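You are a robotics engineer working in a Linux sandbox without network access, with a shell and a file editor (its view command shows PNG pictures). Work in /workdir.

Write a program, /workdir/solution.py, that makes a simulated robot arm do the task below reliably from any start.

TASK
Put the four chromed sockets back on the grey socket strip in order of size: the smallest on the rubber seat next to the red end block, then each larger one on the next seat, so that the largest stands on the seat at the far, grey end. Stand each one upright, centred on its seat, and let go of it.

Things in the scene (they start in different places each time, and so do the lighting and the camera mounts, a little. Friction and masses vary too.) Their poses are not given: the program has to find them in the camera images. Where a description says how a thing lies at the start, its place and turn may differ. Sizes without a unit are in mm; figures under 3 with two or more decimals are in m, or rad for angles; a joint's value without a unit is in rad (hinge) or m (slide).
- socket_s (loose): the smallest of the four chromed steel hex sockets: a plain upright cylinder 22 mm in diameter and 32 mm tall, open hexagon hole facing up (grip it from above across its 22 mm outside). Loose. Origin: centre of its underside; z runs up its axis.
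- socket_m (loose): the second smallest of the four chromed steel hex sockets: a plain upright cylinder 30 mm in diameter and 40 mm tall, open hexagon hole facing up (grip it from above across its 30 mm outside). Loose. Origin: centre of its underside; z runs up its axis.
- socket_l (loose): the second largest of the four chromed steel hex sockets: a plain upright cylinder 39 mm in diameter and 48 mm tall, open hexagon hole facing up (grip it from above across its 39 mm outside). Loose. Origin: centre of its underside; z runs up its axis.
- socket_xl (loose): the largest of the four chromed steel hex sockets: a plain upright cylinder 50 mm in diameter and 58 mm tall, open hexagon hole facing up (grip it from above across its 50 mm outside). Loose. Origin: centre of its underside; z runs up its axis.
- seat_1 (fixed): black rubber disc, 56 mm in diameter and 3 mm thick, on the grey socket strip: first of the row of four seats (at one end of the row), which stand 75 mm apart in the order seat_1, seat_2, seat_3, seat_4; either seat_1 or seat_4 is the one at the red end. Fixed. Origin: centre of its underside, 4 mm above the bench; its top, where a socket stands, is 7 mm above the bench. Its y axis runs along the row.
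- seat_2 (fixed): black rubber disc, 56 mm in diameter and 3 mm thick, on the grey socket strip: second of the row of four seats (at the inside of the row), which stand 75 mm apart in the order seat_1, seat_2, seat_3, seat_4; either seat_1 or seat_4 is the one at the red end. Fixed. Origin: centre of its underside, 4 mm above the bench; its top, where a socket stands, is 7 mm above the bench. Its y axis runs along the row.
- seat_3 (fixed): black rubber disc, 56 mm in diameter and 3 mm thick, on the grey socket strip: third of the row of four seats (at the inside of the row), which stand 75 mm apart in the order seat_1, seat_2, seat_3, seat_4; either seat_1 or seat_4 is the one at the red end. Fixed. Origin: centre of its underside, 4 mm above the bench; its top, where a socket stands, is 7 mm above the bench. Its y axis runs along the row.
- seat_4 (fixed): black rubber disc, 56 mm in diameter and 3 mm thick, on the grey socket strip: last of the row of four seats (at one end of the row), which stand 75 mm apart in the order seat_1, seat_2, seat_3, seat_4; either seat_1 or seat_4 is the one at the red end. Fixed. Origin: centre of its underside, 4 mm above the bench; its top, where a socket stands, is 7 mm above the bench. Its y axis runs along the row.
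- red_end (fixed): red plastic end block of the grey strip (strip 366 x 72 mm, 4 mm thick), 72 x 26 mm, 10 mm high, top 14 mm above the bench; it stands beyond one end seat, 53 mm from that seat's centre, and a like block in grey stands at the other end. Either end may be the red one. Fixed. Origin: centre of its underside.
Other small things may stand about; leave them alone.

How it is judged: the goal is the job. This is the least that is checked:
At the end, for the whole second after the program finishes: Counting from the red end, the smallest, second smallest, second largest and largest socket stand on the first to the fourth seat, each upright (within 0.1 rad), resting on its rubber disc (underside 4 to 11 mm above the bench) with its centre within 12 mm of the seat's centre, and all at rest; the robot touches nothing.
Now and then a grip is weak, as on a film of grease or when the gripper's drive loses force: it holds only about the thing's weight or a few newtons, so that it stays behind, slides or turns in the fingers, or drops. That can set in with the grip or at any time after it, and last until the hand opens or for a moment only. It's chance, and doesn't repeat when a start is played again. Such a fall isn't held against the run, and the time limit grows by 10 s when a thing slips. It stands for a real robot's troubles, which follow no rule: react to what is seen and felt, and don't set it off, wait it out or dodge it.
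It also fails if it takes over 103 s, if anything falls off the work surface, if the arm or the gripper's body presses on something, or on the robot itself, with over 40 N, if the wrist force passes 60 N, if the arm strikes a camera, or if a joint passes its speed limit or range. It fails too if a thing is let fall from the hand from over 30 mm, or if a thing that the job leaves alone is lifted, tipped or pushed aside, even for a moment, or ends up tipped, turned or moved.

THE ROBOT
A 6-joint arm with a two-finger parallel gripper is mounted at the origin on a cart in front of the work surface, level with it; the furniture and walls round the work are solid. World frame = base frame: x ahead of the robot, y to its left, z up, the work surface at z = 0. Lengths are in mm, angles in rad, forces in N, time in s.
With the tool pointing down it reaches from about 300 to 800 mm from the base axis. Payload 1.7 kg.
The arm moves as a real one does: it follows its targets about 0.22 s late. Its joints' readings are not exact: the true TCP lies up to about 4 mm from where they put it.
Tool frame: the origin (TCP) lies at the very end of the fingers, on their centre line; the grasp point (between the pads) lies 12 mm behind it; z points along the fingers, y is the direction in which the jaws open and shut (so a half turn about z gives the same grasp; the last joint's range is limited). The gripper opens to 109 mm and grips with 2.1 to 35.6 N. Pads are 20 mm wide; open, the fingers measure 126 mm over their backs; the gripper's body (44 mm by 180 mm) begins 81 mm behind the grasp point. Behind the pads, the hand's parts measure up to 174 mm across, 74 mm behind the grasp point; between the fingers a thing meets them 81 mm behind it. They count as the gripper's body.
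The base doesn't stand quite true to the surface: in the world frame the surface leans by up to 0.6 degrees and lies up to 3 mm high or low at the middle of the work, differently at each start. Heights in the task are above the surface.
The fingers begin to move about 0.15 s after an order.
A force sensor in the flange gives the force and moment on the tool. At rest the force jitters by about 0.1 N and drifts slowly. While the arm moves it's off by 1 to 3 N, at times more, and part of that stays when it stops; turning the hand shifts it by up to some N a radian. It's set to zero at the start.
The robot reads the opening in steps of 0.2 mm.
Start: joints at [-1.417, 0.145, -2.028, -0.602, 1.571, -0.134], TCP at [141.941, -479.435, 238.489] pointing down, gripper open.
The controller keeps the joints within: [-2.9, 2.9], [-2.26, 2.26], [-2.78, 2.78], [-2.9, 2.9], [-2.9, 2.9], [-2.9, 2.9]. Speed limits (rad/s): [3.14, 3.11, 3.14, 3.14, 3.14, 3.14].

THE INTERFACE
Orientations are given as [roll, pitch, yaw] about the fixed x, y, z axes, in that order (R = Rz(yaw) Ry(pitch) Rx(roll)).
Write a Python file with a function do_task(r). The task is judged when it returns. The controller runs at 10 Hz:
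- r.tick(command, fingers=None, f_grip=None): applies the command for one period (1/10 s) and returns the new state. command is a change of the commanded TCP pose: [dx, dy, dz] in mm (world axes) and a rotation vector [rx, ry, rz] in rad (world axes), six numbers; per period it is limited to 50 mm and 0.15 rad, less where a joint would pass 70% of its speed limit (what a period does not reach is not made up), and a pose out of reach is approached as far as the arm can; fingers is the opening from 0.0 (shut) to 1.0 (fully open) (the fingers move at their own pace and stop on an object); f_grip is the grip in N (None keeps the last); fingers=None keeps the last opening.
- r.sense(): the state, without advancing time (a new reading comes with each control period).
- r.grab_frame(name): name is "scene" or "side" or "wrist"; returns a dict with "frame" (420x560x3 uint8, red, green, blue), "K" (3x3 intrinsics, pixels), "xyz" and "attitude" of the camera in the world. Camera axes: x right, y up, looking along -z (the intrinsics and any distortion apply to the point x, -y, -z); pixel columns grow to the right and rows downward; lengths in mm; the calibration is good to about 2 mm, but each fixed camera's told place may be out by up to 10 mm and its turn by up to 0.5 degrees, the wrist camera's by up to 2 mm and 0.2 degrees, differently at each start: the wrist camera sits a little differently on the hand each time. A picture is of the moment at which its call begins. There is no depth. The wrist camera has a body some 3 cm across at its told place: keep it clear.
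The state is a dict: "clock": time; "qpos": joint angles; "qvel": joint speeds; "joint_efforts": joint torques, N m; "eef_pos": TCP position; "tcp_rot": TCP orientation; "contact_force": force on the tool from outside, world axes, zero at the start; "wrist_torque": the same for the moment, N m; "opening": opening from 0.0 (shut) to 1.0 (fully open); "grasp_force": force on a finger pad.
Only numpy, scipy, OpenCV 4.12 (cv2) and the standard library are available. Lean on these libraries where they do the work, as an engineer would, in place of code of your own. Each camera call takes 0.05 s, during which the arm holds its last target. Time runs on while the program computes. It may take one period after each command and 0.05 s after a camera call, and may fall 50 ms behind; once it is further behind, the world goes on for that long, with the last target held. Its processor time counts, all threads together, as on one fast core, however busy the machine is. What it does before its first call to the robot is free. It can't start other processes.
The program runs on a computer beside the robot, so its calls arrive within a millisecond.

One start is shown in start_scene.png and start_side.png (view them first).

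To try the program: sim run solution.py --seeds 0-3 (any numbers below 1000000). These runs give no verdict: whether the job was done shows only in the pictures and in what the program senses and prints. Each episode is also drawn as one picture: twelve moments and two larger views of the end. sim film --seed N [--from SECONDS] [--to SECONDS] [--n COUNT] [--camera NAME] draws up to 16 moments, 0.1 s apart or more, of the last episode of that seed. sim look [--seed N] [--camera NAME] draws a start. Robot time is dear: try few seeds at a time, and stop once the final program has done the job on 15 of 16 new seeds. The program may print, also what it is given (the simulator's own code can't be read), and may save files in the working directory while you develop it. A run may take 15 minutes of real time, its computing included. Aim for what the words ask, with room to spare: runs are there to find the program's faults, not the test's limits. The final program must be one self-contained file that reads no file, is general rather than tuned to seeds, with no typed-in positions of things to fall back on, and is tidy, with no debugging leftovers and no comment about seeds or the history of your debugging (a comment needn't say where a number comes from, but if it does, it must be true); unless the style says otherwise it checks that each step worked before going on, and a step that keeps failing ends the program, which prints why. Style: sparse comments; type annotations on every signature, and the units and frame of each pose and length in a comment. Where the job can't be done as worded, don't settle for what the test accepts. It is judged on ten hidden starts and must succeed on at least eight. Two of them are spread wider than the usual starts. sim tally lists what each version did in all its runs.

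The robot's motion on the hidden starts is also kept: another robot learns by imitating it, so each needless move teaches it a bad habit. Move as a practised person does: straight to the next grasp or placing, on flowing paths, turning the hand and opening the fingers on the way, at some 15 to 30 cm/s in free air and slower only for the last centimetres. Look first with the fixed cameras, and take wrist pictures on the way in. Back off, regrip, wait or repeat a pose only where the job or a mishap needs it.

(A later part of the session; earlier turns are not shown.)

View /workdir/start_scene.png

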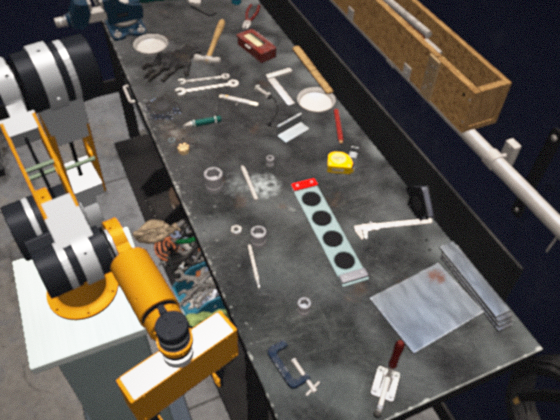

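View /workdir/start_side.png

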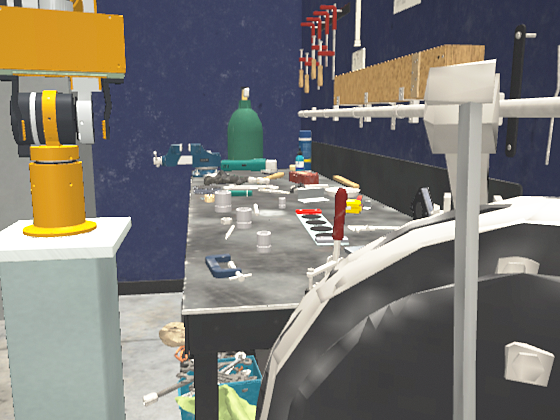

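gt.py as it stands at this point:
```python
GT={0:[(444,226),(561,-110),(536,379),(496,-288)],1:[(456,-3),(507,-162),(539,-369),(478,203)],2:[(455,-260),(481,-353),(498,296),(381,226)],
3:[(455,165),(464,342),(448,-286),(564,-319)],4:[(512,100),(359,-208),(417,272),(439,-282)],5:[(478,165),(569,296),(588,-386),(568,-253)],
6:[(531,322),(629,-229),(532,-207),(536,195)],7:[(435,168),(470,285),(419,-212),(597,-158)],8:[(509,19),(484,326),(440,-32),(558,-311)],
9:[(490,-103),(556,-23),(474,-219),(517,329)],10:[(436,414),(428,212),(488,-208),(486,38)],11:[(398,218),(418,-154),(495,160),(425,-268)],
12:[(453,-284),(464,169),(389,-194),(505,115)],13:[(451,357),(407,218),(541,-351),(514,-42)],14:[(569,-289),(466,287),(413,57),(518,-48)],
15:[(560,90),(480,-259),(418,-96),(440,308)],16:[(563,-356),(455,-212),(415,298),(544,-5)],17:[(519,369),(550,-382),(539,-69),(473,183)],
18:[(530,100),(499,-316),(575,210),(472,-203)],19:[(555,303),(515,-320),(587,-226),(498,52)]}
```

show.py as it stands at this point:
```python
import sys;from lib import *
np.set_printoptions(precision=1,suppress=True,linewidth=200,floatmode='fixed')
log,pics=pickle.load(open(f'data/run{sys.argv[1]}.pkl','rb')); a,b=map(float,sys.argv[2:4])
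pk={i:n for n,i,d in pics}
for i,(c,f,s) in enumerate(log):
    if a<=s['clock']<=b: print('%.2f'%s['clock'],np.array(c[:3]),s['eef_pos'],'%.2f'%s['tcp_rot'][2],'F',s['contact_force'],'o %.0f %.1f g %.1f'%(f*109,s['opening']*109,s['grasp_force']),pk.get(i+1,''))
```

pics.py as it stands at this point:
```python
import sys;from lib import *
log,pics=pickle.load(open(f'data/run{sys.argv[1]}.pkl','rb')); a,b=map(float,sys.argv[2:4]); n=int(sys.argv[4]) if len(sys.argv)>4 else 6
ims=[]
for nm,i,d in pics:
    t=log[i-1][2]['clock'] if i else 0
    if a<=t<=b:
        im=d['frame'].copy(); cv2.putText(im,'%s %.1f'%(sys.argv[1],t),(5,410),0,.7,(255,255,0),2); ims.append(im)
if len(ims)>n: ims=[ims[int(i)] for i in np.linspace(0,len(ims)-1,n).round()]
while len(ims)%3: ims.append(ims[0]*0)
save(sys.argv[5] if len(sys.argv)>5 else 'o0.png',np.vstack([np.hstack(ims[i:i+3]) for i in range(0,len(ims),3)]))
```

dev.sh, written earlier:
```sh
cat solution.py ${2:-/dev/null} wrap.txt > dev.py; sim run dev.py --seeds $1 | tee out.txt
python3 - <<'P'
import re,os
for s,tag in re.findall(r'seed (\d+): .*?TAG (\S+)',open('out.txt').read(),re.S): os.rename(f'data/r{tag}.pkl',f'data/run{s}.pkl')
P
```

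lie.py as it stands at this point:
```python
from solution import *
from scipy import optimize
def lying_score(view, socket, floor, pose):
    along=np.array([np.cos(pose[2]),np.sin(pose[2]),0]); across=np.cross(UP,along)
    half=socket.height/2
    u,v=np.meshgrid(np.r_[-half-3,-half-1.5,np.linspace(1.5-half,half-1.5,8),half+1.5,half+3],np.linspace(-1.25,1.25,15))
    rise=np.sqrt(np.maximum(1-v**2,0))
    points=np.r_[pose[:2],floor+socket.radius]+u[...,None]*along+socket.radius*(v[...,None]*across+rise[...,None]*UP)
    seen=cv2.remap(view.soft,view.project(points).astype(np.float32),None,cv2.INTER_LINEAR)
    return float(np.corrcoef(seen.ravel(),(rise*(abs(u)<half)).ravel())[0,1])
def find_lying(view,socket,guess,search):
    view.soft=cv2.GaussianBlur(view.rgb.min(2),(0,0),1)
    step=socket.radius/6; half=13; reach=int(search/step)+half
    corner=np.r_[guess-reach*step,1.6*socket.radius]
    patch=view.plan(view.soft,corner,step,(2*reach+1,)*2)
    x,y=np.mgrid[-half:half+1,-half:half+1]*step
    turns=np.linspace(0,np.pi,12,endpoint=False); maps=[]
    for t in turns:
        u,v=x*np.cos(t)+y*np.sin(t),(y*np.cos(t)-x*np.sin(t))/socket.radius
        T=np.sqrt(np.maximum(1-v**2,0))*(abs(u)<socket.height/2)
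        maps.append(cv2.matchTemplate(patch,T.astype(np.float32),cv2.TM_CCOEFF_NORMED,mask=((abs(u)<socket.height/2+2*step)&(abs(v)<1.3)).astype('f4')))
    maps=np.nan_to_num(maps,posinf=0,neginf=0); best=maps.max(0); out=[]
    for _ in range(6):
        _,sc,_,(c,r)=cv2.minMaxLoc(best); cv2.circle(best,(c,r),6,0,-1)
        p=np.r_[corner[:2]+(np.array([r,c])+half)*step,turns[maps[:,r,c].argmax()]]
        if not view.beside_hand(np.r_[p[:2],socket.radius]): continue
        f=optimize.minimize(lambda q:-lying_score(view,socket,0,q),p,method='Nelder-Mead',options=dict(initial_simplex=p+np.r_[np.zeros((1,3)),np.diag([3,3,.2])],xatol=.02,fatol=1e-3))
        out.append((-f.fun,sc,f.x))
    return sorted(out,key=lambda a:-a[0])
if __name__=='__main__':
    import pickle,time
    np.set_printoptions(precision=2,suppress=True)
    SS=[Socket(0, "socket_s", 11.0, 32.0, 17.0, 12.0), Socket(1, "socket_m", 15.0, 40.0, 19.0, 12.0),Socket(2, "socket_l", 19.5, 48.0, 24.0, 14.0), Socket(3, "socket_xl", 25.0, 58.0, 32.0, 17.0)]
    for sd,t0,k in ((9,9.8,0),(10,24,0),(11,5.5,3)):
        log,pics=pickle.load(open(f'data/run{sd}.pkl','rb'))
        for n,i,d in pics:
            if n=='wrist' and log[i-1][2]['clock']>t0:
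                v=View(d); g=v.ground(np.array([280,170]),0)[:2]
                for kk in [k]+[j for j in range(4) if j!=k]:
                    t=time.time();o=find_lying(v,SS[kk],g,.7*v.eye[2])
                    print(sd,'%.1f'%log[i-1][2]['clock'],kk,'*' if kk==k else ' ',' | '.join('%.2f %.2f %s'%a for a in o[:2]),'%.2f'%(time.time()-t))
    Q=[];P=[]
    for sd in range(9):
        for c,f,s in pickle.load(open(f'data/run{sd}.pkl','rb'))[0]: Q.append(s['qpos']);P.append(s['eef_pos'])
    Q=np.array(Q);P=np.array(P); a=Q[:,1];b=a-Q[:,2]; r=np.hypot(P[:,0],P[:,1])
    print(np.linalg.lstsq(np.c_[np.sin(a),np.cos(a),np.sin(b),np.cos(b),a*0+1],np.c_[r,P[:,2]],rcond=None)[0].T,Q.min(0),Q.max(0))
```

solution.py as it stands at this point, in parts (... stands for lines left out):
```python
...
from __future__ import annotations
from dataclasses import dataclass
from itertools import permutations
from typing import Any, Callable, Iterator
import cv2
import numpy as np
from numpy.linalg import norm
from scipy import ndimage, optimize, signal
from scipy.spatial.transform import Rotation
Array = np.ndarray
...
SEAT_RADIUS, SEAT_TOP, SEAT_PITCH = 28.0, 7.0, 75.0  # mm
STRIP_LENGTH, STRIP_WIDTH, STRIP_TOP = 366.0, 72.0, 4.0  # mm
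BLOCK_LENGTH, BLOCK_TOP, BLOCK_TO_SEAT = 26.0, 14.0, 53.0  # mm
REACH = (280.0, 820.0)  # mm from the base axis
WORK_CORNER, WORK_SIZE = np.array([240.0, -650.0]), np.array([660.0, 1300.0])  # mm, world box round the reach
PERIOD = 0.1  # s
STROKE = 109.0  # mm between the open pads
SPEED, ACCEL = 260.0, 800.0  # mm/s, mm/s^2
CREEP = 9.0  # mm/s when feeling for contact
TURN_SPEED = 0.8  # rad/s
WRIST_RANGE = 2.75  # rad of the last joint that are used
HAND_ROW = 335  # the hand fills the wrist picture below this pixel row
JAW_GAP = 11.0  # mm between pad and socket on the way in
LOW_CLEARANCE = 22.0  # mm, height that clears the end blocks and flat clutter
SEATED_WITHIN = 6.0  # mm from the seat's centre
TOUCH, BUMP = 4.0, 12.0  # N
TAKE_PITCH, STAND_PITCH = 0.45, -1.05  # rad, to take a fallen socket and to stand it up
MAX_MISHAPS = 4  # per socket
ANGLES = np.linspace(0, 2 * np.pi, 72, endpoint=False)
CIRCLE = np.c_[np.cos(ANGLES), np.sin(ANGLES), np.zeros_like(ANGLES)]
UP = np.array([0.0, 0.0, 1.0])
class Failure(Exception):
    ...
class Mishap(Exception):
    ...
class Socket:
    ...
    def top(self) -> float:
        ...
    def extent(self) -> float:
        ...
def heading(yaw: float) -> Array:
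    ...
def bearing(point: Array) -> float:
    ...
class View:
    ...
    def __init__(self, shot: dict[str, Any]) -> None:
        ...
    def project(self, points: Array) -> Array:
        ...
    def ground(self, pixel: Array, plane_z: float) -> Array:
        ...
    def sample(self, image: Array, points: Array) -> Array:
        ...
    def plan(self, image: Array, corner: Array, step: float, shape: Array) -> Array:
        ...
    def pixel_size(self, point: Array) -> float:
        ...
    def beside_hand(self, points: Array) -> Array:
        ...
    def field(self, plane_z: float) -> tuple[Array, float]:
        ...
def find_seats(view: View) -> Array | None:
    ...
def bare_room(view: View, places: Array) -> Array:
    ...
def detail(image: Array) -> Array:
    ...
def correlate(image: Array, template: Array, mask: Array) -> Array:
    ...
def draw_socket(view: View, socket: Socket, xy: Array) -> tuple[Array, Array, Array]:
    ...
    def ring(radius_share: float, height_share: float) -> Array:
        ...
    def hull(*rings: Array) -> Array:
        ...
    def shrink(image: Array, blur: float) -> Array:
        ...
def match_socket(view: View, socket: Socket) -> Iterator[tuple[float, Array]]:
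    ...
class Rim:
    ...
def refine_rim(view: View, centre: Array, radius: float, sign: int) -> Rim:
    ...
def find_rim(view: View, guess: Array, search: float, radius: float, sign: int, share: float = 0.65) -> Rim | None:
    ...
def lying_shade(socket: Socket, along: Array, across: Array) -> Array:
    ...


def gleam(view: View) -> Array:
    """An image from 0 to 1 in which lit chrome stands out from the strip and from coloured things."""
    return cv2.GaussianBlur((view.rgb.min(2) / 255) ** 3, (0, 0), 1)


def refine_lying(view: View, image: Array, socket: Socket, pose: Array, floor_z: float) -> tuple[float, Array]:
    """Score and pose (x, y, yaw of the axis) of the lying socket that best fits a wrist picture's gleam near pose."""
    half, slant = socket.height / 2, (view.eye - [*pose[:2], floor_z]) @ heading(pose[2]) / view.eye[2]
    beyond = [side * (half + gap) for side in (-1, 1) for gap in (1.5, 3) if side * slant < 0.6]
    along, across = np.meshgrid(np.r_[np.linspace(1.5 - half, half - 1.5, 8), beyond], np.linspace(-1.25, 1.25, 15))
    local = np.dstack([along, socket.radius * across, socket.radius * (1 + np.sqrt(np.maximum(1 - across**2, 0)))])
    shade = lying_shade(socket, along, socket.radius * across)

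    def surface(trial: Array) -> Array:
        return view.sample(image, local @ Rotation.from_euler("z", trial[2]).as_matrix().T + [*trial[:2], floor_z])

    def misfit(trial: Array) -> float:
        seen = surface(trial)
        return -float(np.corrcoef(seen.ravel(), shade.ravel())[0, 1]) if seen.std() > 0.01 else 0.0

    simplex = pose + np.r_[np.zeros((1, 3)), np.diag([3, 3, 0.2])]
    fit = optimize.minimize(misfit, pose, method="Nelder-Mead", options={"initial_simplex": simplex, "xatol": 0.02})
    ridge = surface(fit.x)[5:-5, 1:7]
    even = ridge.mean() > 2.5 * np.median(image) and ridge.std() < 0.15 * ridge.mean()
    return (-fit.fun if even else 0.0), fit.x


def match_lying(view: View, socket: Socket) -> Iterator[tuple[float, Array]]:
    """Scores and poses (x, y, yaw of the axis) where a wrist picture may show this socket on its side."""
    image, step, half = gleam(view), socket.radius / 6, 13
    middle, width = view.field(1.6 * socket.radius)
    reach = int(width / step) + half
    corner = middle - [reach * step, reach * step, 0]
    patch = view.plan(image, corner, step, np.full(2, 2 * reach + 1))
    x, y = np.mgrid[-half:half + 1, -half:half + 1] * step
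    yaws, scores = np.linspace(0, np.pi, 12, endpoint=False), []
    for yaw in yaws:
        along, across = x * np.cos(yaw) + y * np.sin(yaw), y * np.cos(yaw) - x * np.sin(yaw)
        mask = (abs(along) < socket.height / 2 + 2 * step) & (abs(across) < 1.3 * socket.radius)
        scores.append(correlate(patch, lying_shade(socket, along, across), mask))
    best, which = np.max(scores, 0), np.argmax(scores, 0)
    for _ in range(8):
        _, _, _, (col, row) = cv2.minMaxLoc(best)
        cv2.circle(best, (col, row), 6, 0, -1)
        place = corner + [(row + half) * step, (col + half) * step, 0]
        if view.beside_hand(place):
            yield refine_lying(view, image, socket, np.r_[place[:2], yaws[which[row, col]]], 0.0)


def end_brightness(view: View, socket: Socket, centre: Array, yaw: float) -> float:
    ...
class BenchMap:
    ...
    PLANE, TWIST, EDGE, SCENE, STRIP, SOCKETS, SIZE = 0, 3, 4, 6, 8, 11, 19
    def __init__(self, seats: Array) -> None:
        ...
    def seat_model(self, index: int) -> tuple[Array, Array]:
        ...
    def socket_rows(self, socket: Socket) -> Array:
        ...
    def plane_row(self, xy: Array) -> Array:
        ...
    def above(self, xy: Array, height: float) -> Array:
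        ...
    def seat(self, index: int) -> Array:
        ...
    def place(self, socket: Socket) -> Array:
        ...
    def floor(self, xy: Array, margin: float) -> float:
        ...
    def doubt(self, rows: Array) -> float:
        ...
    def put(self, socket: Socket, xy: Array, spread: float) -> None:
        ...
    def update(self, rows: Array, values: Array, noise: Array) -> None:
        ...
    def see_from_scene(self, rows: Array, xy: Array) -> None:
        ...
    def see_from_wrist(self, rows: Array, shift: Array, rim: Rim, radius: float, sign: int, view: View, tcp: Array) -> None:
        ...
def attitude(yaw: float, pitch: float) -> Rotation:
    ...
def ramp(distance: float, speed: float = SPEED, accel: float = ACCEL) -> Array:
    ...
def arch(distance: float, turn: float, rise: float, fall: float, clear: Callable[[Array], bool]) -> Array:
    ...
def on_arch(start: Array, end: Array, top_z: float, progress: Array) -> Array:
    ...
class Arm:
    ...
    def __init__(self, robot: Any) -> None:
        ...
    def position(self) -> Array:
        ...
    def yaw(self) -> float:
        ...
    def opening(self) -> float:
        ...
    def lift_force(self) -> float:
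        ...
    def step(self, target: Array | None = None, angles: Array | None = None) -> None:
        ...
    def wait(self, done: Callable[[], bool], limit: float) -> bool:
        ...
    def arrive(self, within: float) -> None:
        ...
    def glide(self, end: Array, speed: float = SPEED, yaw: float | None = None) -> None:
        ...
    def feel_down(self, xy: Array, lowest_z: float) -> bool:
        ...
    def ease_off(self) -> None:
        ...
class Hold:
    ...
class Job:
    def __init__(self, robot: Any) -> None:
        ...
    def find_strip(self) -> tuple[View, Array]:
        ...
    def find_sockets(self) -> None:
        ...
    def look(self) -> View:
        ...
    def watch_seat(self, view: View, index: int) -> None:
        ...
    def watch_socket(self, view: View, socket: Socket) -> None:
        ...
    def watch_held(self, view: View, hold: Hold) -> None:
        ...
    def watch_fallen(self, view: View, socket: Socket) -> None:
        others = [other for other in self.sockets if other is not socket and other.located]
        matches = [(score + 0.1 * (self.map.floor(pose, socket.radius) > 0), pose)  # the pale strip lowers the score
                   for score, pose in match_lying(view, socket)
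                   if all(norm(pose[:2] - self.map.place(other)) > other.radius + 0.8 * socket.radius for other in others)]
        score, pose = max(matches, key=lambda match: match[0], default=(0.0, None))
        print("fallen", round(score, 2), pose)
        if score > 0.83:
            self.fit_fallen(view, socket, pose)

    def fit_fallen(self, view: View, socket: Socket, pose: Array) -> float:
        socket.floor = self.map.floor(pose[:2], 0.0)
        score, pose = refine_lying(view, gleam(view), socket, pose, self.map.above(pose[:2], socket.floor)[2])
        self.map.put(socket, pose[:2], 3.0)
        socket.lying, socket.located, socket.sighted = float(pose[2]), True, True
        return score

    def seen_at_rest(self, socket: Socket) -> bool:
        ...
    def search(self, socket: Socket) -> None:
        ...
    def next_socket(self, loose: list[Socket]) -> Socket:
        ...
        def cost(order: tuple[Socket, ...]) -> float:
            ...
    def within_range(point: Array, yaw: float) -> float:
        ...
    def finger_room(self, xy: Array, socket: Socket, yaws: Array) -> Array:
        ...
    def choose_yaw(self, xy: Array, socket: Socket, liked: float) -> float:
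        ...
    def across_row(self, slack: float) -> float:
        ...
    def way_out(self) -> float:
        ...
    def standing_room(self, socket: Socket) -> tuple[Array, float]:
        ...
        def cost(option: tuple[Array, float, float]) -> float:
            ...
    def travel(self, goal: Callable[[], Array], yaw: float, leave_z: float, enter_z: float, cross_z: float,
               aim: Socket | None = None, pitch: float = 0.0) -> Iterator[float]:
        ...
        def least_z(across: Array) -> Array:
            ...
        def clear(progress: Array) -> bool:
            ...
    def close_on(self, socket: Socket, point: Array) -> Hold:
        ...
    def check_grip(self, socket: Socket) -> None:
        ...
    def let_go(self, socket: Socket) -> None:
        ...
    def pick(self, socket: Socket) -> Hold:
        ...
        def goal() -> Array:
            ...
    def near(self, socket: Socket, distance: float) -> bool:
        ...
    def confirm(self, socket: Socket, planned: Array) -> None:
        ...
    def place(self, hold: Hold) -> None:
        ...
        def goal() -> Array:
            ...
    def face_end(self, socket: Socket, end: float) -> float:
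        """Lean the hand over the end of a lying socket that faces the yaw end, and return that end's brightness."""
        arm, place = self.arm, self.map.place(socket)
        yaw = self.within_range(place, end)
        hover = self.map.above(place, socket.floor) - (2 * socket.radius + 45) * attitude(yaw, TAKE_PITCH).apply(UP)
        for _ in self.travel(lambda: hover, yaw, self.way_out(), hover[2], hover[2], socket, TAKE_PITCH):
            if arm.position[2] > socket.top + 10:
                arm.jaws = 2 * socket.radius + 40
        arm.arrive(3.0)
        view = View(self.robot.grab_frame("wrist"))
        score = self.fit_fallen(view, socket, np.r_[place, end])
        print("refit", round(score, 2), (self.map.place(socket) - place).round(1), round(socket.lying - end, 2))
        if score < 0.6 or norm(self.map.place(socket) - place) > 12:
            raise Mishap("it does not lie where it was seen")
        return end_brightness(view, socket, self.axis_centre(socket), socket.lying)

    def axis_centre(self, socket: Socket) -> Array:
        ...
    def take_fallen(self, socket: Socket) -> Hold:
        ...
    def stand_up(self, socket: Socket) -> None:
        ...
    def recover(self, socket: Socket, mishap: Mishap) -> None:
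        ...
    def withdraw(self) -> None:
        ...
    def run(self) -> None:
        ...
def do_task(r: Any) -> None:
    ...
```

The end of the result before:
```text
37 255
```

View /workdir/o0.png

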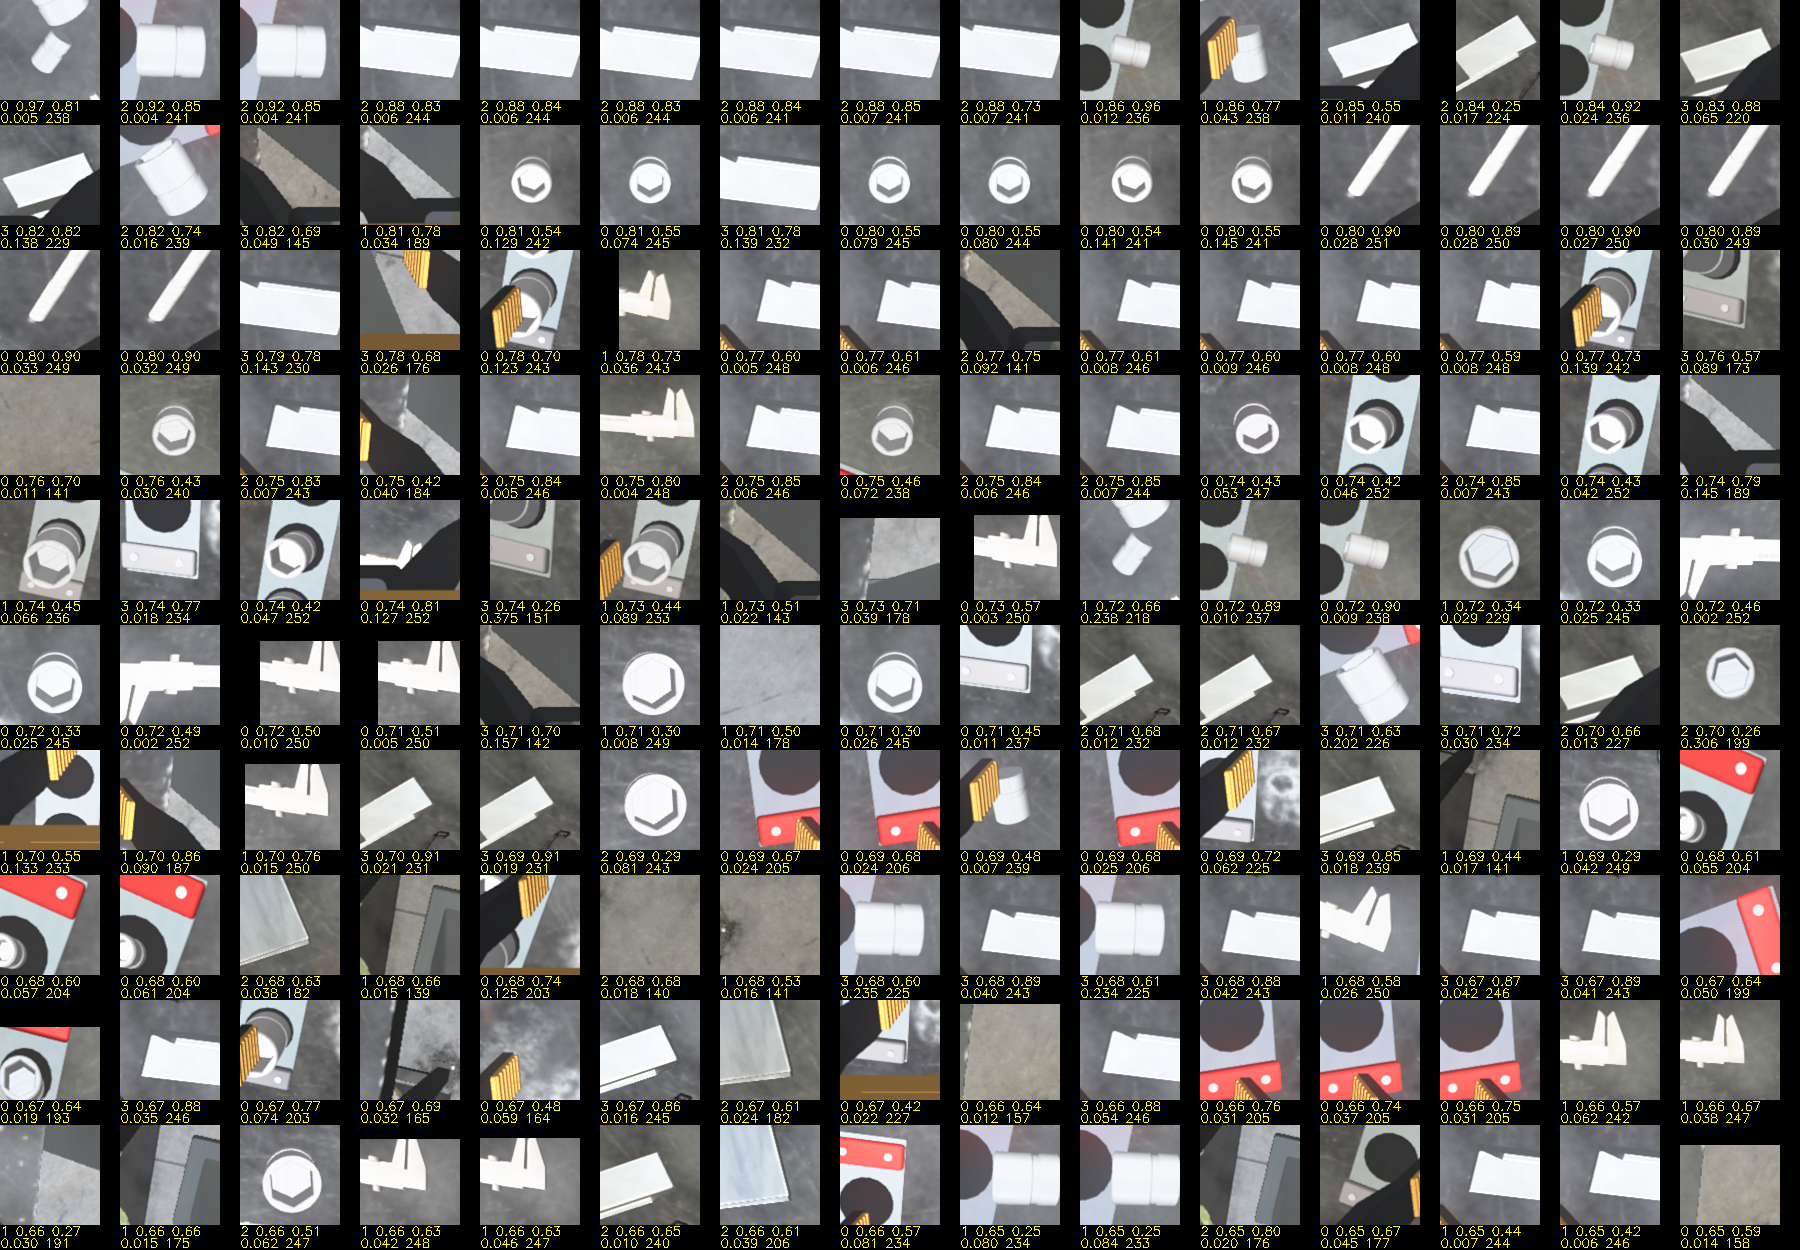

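```bash
cd /workdir; python3 - <<'E'
s=open('solution.py').read()
def rep(a,b):
    global s
    assert s.count(a)==1,(s.count(a),a); s=s.replace(a,b)
rep('''def refine_lying(view: View, image: Array, socket: Socket, pose: Array, floor_z: float) -> tuple[float, Array]:
    """Score and pose (x, y, yaw of the axis) of the lying socket that best fits a wrist picture's gleam near pose."""
    half, slant = socket.height / 2, (view.eye - [*pose[:2], floor_z]) @ heading(pose[2]) / view.eye[2]
    beyond = [side * (half + gap) for side in (-1, 1) for gap in (1.5, 3) if side * slant < 0.6]
''','''def refine_lying(view: View, image: Array, socket: Socket, pose: Array, floor_z: float,
                 ends: tuple[int, ...] = (-1, 1)) -> tuple[float, Array]:
    """Score and pose (x, y, yaw of the axis) of the lying socket that best fits a wrist picture's gleam near pose.

    ends names the ends (-1 behind, +1 ahead along the axis) beyond which the picture should turn dark.
    """
    half = socket.height / 2
    beyond = [end * (half + gap) for end in ends for gap in (1.5, 3)]
''')
rep("def fit_fallen(self, view: View, socket: Socket, pose: Array) -> float:","def fit_fallen(self, view: View, socket: Socket, pose: Array, ends: tuple[int, ...]) -> float:")
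rep("socket.floor)[2])\n        self.map.put(socket, pose","socket.floor)[2], ends)\n        self.map.put(socket, pose")
rep("self.fit_fallen(view, socket, pose)","self.fit_fallen(view, socket, pose, (-1, 1))")
rep("np.r_[place, end])","np.r_[place, end], (-1,))")
rep("score + 0.1 *","score + 0.06 *")
open('solution.py','w').write(s)
E
python3 lie2.py; python3 -c "
import cv2; i=cv2.imread('o0.png'); cv2.imwrite('o0.png',i[:500])"
```

View /workdir/o0.png

```text
37 257
```

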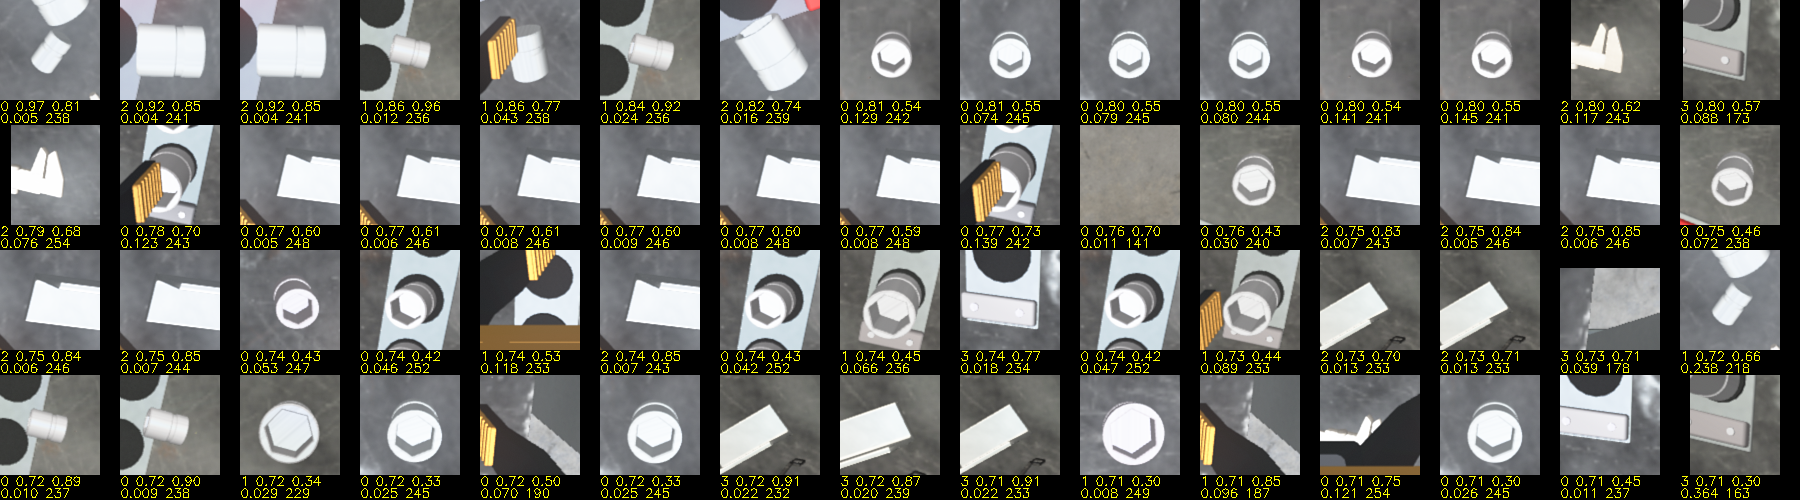

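```bash
cd /workdir; python3 - <<'E'
s=open('solution.py').read()
def rep(a,b):
    global s
    assert s.count(a)==1,(s.count(a),a); s=s.replace(a,b)
rep("ridge.mean() > 2.5 * np.median(image) and","ridge.mean() > 0.6 * np.percentile(image[::2, ::2], 99.9) and")
rep("        if view.beside_hand(place):\n","        if view.beside_hand(place + socket.height / 2 * CIRCLE).all():\n")
a=s.index("        others = [other for other in self.sockets if other is not socket and other.located]\n        matches"); b=s.index("        score, pose = max(matches")
s=s[:a]+'''        def is_other(xy: Array, other: Socket) -> bool:
            place = self.map.place(other)
            top = view.ground(view.project(np.r_[place, other.top]), 2 * socket.radius)[:2]
            return min(norm(xy - place), norm(xy - top)) < other.radius + 0.5 * socket.radius

        others = [other for other in self.sockets if other is not socket and other.located]
        matches = [(score + 0.06 * (self.map.floor(pose, socket.radius) > 0), pose)  # the pale strip lowers the score
                   for score, pose in match_lying(view, socket) if not any(is_other(pose[:2], other) for other in others)]
'''+s[b:]
open('solution.py','w').write(s)
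E
cat > fp.py <<'E'
from solution import *
from gt import GT
import pickle,time
from multiprocessing import Pool
SS=[Socket(0, "socket_s", 11.0, 32.0, 17.0, 12.0), Socket(1, "socket_m", 15.0, 40.0, 19.0, 12.0),Socket(2, "socket_l", 19.5, 48.0, 24.0, 14.0), Socket(3, "socket_xl", 25.0, 58.0, 32.0, 17.0)]
def one(sd):
    log,pics=pickle.load(open(f'data/run{sd}.pkl','rb')); seats=find_seats(View(pics[0][2])); n_ok=0; bad=[]; T=0
    for n,i,d in pics:
        if n!='wrist': continue
        v=View(d)
        for s in SS:
            t=time.time(); r=find_rim(v,*v.field(s.height),s.radius,1,.7); T=max(T,time.time()-t)
            if r:
                if min(norm(r.centre[:2]-GT[sd][s.index]),norm(r.centre[:2]-seats[s.index]))<40: n_ok+=1
                else:
                    u=v.project(r.centre).astype(int); im=np.pad(d['frame'],((70,70),(70,70),(0,0)))[u[1]:u[1]+140,u[0]:u[0]+140].copy()
                    cv2.putText(im,'%d %d %.2f'%(sd,s.index,r.share),(0,135),0,.5,(255,255,0)); bad.append(im)
    print(sd,n_ok,len(bad),round(T,3)); return bad
ims=sum(Pool(4).map(one,range(9)),[])
while len(ims)%12 or not ims: ims.append(np.zeros((140,140,3),'u1'))
cv2.imwrite('o0.png',np.vstack([np.hstack(ims[i:i+12]) for i in range(0,len(ims),12)])[...,::-1])
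E
python3 fp.py; bash dev.sh 12-15 drop.txt
```

View /workdir/o0.png

```text
2 24 3 0.05
5 24 4 0.043
3 23 1 0.05
6 36 2 0.044
1 30 0 0.046
7 30 0 0.045
0 21 3 0.047
4 12 0 0.044
8 39 2 0.041
seed 12: ran (84.53 s, 1.18 s of it while the program computed)
  peaks (forces smoothed over 0.04 s; joint_speed as a share of its limit): {'wrist_N': 10.49, 'joint_speed': 0.4}
  printed:
    DROP 2 0.57 t 5.0 [560. -32.  59.]
    socket_l: it slipped from the fingers
    fallen 0.99 [556.70502132  22.43115465   2.23865832]
    fallen 0.98 [556.54000147  22.11180981   2.2609303 ]
    DROP 3 0.32 t 9.9 [574. 121.  68.]
    socket_xl: it slipped from the fingers
    touch [ 0.2 -0.4 -2.3] 3.8 0.0
    DROP 1 0.65 t 19.7 [576.  46.  77.]
    socket_m: it slipped from the fingers
    fallen 0.66 [651.304525    11.42766557   2.69297402]
    fallen 0.97 [591.13559425 114.89982816   1.05464684]
    fallen 0.97 [591.16590692 114.86902162   1.04480875]
    DROP 0 0.8 t 26.8 [ 563. -119.   53.]
    socket_s: it slipped from the fingers
    fallen 0.98 [583.73455362 -81.19234116   1.05829675]
    fallen 1.03 [583.93925444 -80.49317136   1.0874948 ]
    refit 0.89 [-0.5 -0.6] -0.0
    bore 0.5370149612426758
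    refit 0.91 [1.8 1.4] -0.02
    stand [ 487.83679472 -101.52269157] 1.3656170019037268 [488.38187135 -98.90348961  18.46049141]
    stood [ 0.75045899 -0.71254313  1.33941159]
    touch [ 0.2 -0.5 -2.4] 6.0 0.0
    refit 0.0 [8.  3.9] -0.02
    socket_l: it does not lie where it was seen
    fallen 0.9 [529.26314423  -2.79477551   2.23744745]
    fallen 0.89 [529.16499871  -2.78553459   2.24538886]
    refit 0.92 [-0.5  1.8] 0.02
    bore 1.0084142684936523
    stand [ 475.06831192 -126.58225006] 1.3103956417267835 [ 477.04620972 -119.15911951   27.02653154]
    stood [ 0.7548524  -0.71894469  0.46191   ]
    touch [ 0.6 -0.5 -2.6] 4.6 0.0
    refit 0.97 [1.4 0.3] -0.0
    bore 1.005639910697937
    stand [528.55081467  54.99182883] -1.4671266707069022 [529.24532646  48.31656855  22.3446453 ]
    stood [ 0.90824717 -0.45177461  0.91864517]
    touch [ 0.2 -0.4 -2.3] 5.4 0.0
    all four sockets seen on their seats, mm off centre: [1.3, 0.4, 2.4, 0.9]
    TAG 103.720
seed 13: ran (49.45 s, 1.95 s of it while the program computed)
  peaks (forces smoothed over 0.04 s; joint_speed as a share of its limit): {'wrist_N': 5.52, 'joint_speed': 0.57}
  printed:
    DROP 2 0.23 t 4.5 [ 565. -285.   58.]
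    socket_l: it slipped from the fingers
    fallen 0.97 [ 514.13502891 -234.55880956    1.56324152]
    fallen 0.97 [ 512.9215489  -234.61219515    1.56893128]
    DROP 0 0.33 t 10.7 [517. 249.  50.]
    socket_s: it slipped from the fingers
    fallen 0.81 [547.31785765 259.27127583   0.7268303 ]
    fallen 0.99 [545.78610005 255.67413962   0.6888939 ]
    fallen 0.99 [545.75370256 255.70987372   0.69086225]
    DROP 1 0.66 t 17.6 [576.  37.  53.]
    socket_m: it slipped from the fingers
    fallen 0.88 [578.97805057 -32.49344847   2.55348697]
    fallen 0.87 [571.42611387 -43.84081055   2.54900739]
    fallen 0.89 [569.45603752 -46.96599005   2.55250164]
    fallen 0.89 [569.41359305 -47.04587677   2.55393119]
    DROP 3 0.56 t 23.9 [ 583. -135.   79.]
    socket_xl: it slipped from the fingers
    fallen 0.86 [ 615.24227038 -231.71915952    2.98971689]
    fallen 0.86 [ 615.04284118 -231.41441222    2.99599385]
    refit 0.0 [28.4 -7. ] 0.25
    socket_xl: it does not lie where it was seen
    fallen 0.06 [ 630.92653025 -234.83812744    2.96888101]
    fallen 0.98 [ 527.23513907 -131.49512137    3.00721749]
    fallen 0.98 [ 527.34162776 -131.43282949    3.00284185]
    refit 0.99 [1.  0.1] 0.0
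    bore 0.6263490319252014
    refit 0.91 [1.1 4. ] 0.03
    socket_xl: the jaws shut to 56 mm
    fallen 0.87 [ 530.16319717 -127.74991841    3.01029455]
    fallen 0.86 [ 530.147569   -127.85133069    3.00834472]
    refit 0.92 [-1.6  0.4] 0.02
    bore 0.9891542196273804
    socket_xl: the jaws shut to 56 mm
    fallen 0.87 [ 530.35705338 -128.2110028     3.01568699]
    fallen 0.86 [ 530.46494291 -128.34484679    3.00693316]
    refit 0.92 [-1.5  0.4] 0.02
    bore 0.9896251559257507
    socket_xl: the jaws shut to 56 mm
    stopped: socket_xl went wrong 5 times
    TAG 106.820
seed 14: ran (46.67 s, 0.57 s of it while the program computed)
  peaks (forces smoothed over 0.04 s; joint_speed as a share of its limit): {'wrist_N': 13.31, 'joint_speed': 0.24}
  printed:
    DROP 0 0.46 t 5.0 [ 611. -138.   51.]
    socket_s: it slipped from the fingers
    fallen 0.59 [ 757.29397054 -105.05568309    2.86327065]
    touch [ 0.6 -0.5 -2.7] 7.1 0.0
    DROP 1 0.74 t 17.2 [596.  46.  52.]
    socket_m: it slipped from the fingers
    fallen 0.66 [ 7.21140056e+02 -9.71378333e+01 -1.67709821e-01]
    touch [ 0.6 -0.5 -1.8] 6.3 0.0
    DROP 3 0.13 t 27.6 [532. -86.  65.]
    socket_xl: it slipped from the fingers
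    touch [ 0.2 -0.3  0.8] 2.0 0.0
    DROP 2 0.41 t 37.1 [502. -15.  57.]
    socket_l: it slipped from the fingers
    fallen 0.67 [ 7.18207352e+02 -1.04764512e+02 -9.25083280e-02]
    touch [ 0.5 -0.5 -1.8] 6.0 0.0
    all four sockets seen on their seats, mm off centre: [1.0, 1.4, 0.5, 0.8]
    TAG 95.640
seed 15: ran (95.92 s, 1.17 s of it while the program computed)
  peaks (forces smoothed over 0.04 s; joint_speed as a share of its limit): {'wrist_N': 41.43, 'joint_speed': 0.61}
  printed:
    DROP 1 0.83 t 5.2 [615. -36.  53.]
    socket_m: it slipped from the fingers
    fallen 0.79 [504.96893193  37.64266217   1.54024385]
    fallen 0.88 [504.00529264  40.43840509   1.44485684]
    fallen 0.88 [504.38820695  40.37492166   1.44424675]
    DROP 0 0.74 t 11.3 [634.  85.  47.]
    socket_s: it slipped from the fingers
    DROP 3 0.76 t 17.8 [593. -46.  78.]
    socket_xl: it slipped from the fingers
    fallen 0.06 [ 631.82568329 -191.70440825    3.02452593]
    fallen 0.98 [ 5.26392631e+02 -6.08266468e+01  1.09578026e-01]
    fallen 0.98 [ 5.26502734e+02 -6.09354646e+01  1.12926911e-01]
    DROP 2 0.14 t 23.4 [470. -85.  89.]
    socket_l: it slipped from the fingers
    fallen 0.96 [ 4.26682830e+02 -9.30837415e+01  9.55306627e-02]
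    fallen 0.94 [ 4.27140259e+02 -9.33758274e+01  4.08897793e-02]
    refit 0.96 [1.9 2.1] 0.14
    bore 0.5942491292953491
    refit 0.96 [-1.1 -2.9] 0.15
    stand [ 537.0280708  -159.80005353] 1.2815761766020728 [ 539.2527677  -152.32368128   28.40154301]
    socket_xl: it slipped from the fingers
    fallen 0.85 [ 5.16462351e+02 -6.63508466e+01  2.72342799e-01]
    fallen 0.88 [ 5.15215817e+02 -6.65528778e+01  2.39799939e-01]
    refit 0.96 [-2.2 -0.1] 0.01
    bore 0.9833207130432129
    stand [ 537.0280708  -159.80005353] 1.2815761766020728 [ 539.24899061 -152.33637468   28.46056631]
    stood [ 0.8733085  -0.82833174  0.71147848]
    touch [ 0.9 -0.7 -2.2] 6.9 0.0
    refit 0.96 [-1.3  2.2] 0.03
    bore 0.6175651550292969
    refit 0.98 [-1.4 -2.5] 0.06
    stand [513.66426328 -83.5934011 ] 1.4094712146001207 [515.053785   -75.05507584  22.92147257]
    stood [ 0.77865146 -0.3259749   1.51859533]
    touch [ 0.8 -0.2 -2.2] 8.3 0.0
    refit 0.9 [-3.2  2. ] -0.11
    bore 0.9874343276023865
    stand [504.79584445 -84.63677028] 1.4046761183199987 [505.98947627 -77.51763774  18.69932306]
    stood [ 0.82780343 -0.42791812  1.52693835]
    touch [ 0.2 -0.2 -2.1] 4.7 0.0
    all four sockets seen on their seats, mm off centre: [4.3, 0.5, 1.7, 2.2]
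    TAG 74.293
seed 12 drawn, picture: /workdir/pics/film_41_12.png
seed 13 drawn, picture: /workdir/pics/film_41_13.png
seed 14 drawn, picture: /workdir/pics/film_41_14.png
seed 15 drawn, picture: /workdir/pics/film_41_15.png
4 run
```

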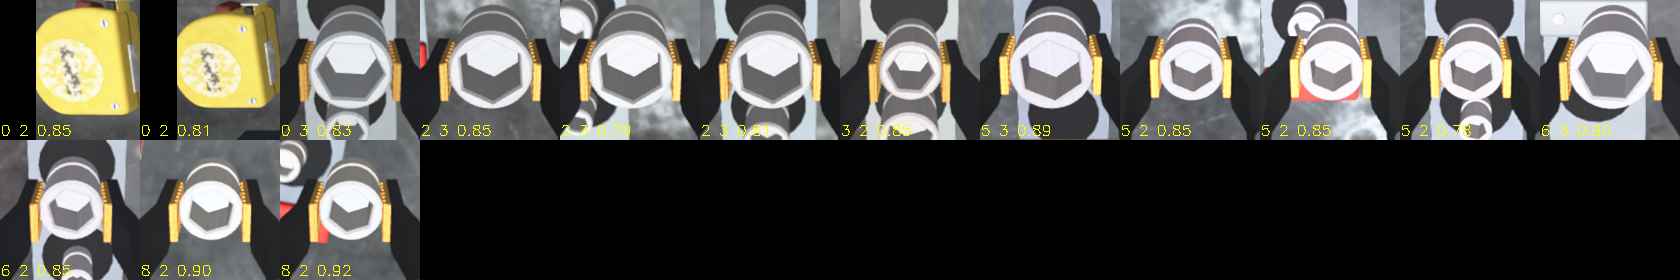

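```bash
cd /workdir; python3 - <<'E'
import pickle,numpy as np
log,_=pickle.load(open('data/run15.pkl','rb'))
F=np.array([np.linalg.norm(s['contact_force']) for c,f,s in log]); t=np.array([s['clock'] for c,f,s in log]); print([(round(a,1),round(b)) for a,b in zip(t[F>12],F[F>12])])
E
python3 show.py 15 31.5 37; python3 pics.py 15 26 42 6
```

View /workdir/o0.png

```text
[(np.float64(11.9), 39), (np.float64(12.0), 32), (np.float64(12.1), 26), (np.float64(12.2), 23), (np.float64(54.1), 15), (np.float64(79.3), 15)]
31.54 [-1.0 -0.2 -3.0] [493.7 -71.2  91.2] -2.73 F [ 1.0 -2.5  2.2] o 90 90.0 g 0.0 
31.64 [-0.3 -0.1 -3.0] [492.0 -71.2  89.7] -2.79 F [ 0.5 -2.4  1.8] o 90 90.0 g 0.0 
31.74 [ 0.0  0.0 -1.0] [490.9 -71.2  87.1] -2.82 F [ 0.5 -2.1  1.6] o 90 90.0 g 0.0 
31.84 [0.0 0.0 0.0] [490.0 -71.2  85.2] -2.84 F [ 0.8 -2.2  2.2] o 90 90.0 g 0.0 
31.94 [0.0 0.0 0.0] [489.2 -70.9  84.4] -2.85 F [ 0.8 -2.7  1.9] o 90 90.0 g 0.0 wrist
32.09 [ 1.1  0.2 -2.1] [488.7 -70.6  84.3] -2.86 F [ 0.9 -2.3  1.8] o 64 90.0 g 0.0 
32.19 [ 3.4  0.7 -6.2] [488.6 -70.3  83.5] -2.86 F [ 1.0 -2.8  2.0] o 64 86.5 g 0.0 
32.29 [ 4.5  1.0 -8.3] [488.8 -69.3  80.0] -2.86 F [ 0.2 -2.7  1.5] o 64 73.0 g 0.0 
32.39 [ 4.5  1.0 -8.3] [492.3 -68.8  74.4] -2.86 F [ 0.2 -1.6  2.0] o 64 65.4 g 0.0 
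32.49 [ 4.5  1.0 -8.3] [496.6 -68.1  66.8] -2.86 F [ 0.7 -2.4  1.6] o 64 64.5 g 0.0 
32.59 [ 4.5  1.0 -8.3] [500.9 -67.2  58.7] -2.86 F [-0.1 -2.3  2.6] o 64 64.3 g 0.0 
32.69 [ 4.5  1.0 -8.3] [505.5 -66.2  50.6] -2.86 F [-0.4 -2.5  1.6] o 64 64.3 g 0.0 
32.79 [ 4.5  1.0 -8.3] [510.1 -65.4  42.6] -2.86 F [-0.2 -1.9  2.5] o 64 64.3 g 0.0 
32.89 [ 3.4  0.7 -6.2] [514.6 -64.4  34.5] -2.86 F [ 0.1 -2.5  1.7] o 64 64.3 g 0.0 
32.99 [ 1.1  0.2 -2.1] [518.5 -63.5  26.9] -2.86 F [ 0.3 -2.3  1.7] o 64 64.3 g 0.0 
33.09 [ 0.0  0.0 -0.9] [521.2 -62.8  21.3] -2.86 F [ 0.4 -2.3  1.9] o 64 64.3 g 0.0 
33.19 [ 0.0  0.0 -0.9] [522.7 -62.5  18.6] -2.86 F [ 0.1 -2.0  2.1] o 64 64.3 g 0.0 
33.29 [ 0.0  0.0 -0.9] [523.5 -62.5  17.3] -2.86 F [-0.1 -2.1  2.0] o 64 64.3 g 0.0 
33.39 [0.0 0.0 0.0] [523.9 -62.5  16.2] -2.86 F [-0.2 -1.4  1.9] o 64 64.3 g 0.0 
33.49 [0.0 0.0 0.0] [523.9 -62.5  15.4] -2.86 F [ 0.4 -2.0  2.5] o 0 64.3 g 0.0 
33.59 [0.0 0.0 0.0] [523.9 -62.5  15.0] -2.86 F [ 0.2 -2.8  2.8] o 0 60.8 g 0.0 
33.69 [0.0 0.0 0.0] [524.0 -62.5  14.9] -2.86 F [-0.2 -2.8  2.0] o 0 49.8 g 17.0 
33.79 [0.0 0.0 3.1] [524.0 -62.5  14.9] -2.86 F [-0.8 -2.6  3.2] o 0 49.8 g 17.0 
33.89 [ 0.0  0.0 11.0] [524.0 -62.6  14.9] -2.86 F [-0.4 -2.4 -1.9] o 0 49.8 g 17.0 
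33.99 [ 0.0 -0.2 19.0] [524.0 -62.6  18.5] -2.86 F [ 0.0 -1.9 -3.5] o 0 49.8 g 17.0 
34.09 [ 0.1 -0.9 19.0] [523.9 -62.4  29.2] -2.86 F [ 0.1 -3.2 -2.3] o 0 48.7 g 16.8 
34.19 [ 0.3 -1.5 11.0] [525.8 -61.7  46.6] -2.84 F [ 0.1 -2.1  1.6] o 0 21.8 g 0.0 
34.29 [0.0 0.1 3.9] [526.8 -62.1  62.7] -2.80 F [ 0.5 -2.8  1.0] o 0 2.9 g 0.0 
34.39 [ 0.1  0.2 11.6] [527.6 -63.6  75.1] -2.77 F [ 1.1 -1.9  1.3] o 0 0.5 g 0.0 
34.49 [ 0.2  0.4 11.6] [526.5 -64.5  82.1] -2.76 F [-0.8 -2.0  1.2] o 109 0.5 g 0.0 
34.59 [0.3 0.5 3.9] [524.1 -65.0  89.2] -2.76 F [-0.0 -3.1  1.0] o 109 3.8 g 0.0 
34.69 [0.3 0.5 0.0] [525.1 -65.0  98.6] -2.75 F [-0.3 -3.7  1.2] o 109 17.5 g 0.0 
34.79 [0.3 0.5 0.0] [526.2 -64.5 104.4] -2.75 F [ 1.0 -3.0  1.1] o 109 32.9 g 0.0 
34.89 [0.2 0.4 0.0] [526.4 -63.8 106.2] -2.75 F [ 0.5 -1.7  0.1] o 109 48.7 g 0.0 
34.99 [0.1 0.2 0.0] [526.6 -63.1 106.9] -2.75 F [ 0.4 -1.4  0.7] o 109 64.5 g 0.0 
35.09 [0.0 0.1 0.0] [526.9 -62.4 107.8] -2.75 F [ 0.3 -2.1  0.6] o 109 80.1 g 0.0 
35.19 [0.0 0.0 0.0] [526.8 -61.9 108.4] -2.75 F [ 0.1 -2.4  0.3] o 109 95.9 g 0.0 wrist
35.43 [0.0 0.0 0.0] [525.6 -62.0 107.9] -2.75 F [ 0.9 -1.9  0.5] o 109 108.9 g 0.0 wrist
35.67 [-1.1 -0.4  0.0] [525.7 -62.2 108.5] -2.75 F [ 1.0 -2.6  1.4] o 109 109.0 g 0.0 
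35.77 [-4.0 -1.3  0.0] [525.8 -62.1 108.8] -2.75 F [ 0.9 -2.6  0.2] o 90 109.0 g 0.0 
35.87 [-6.8 -2.2  0.0] [525.7 -61.2 110.0] -2.75 F [ 1.4 -1.7  0.5] o 90 105.6 g 0.0 
35.97 [-7.9 -2.6  0.0] [522.6 -62.3 111.5] -2.76 F [ 0.5 -1.6  1.0] o 90 93.4 g 0.0 
36.07 [-7.9 -2.6 -1.2] [517.7 -64.8 112.8] -2.78 F [ 1.0 -1.6  1.5] o 90 90.5 g 0.0 
36.17 [-7.9 -2.6 -4.2] [510.9 -67.6 111.8] -2.80 F [ 0.7 -1.3  1.5] o 90 90.0 g 0.0 
36.27 [-6.8 -2.2 -7.2] [503.8 -70.6 109.3] -2.81 F [ 0.8 -2.7  1.6] o 90 90.0 g 0.0 
36.37 [-4.0 -1.3 -7.2] [496.4 -73.5 104.2] -2.83 F [ 0.1 -2.9  2.3] o 90 90.0 g 0.0 
36.47 [-1.1 -0.4 -4.2] [489.2 -75.5  96.6] -2.85 F [ 0.2 -2.5  0.6] o 90 90.0 g 0.0 
36.57 [ 0.0  0.0 -1.2] [483.8 -76.5  89.4] -2.86 F [ 0.1 -3.1  1.0] o 90 90.0 g 0.0 
36.67 [0.0 0.0 0.0] [481.2 -76.8  85.7] -2.87 F [-0.1 -3.1  1.9] o 90 90.0 g 0.0 
36.77 [0.0 0.0 0.0] [480.6 -76.9  85.3] -2.87 F [ 0.1 -2.6  2.1] o 90 90.0 g 0.0 
36.87 [0.0 0.0 0.0] [480.2 -77.1  85.8] -2.87 F [ 0.1 -2.1  2.1] o 90 90.0 g 0.0 
36.97 [0.0 0.0 0.0] [479.6 -77.3  85.6] -2.87 F [ 0.0 -2.1  1.4] o 90 90.0 g 0.0 wrist
```

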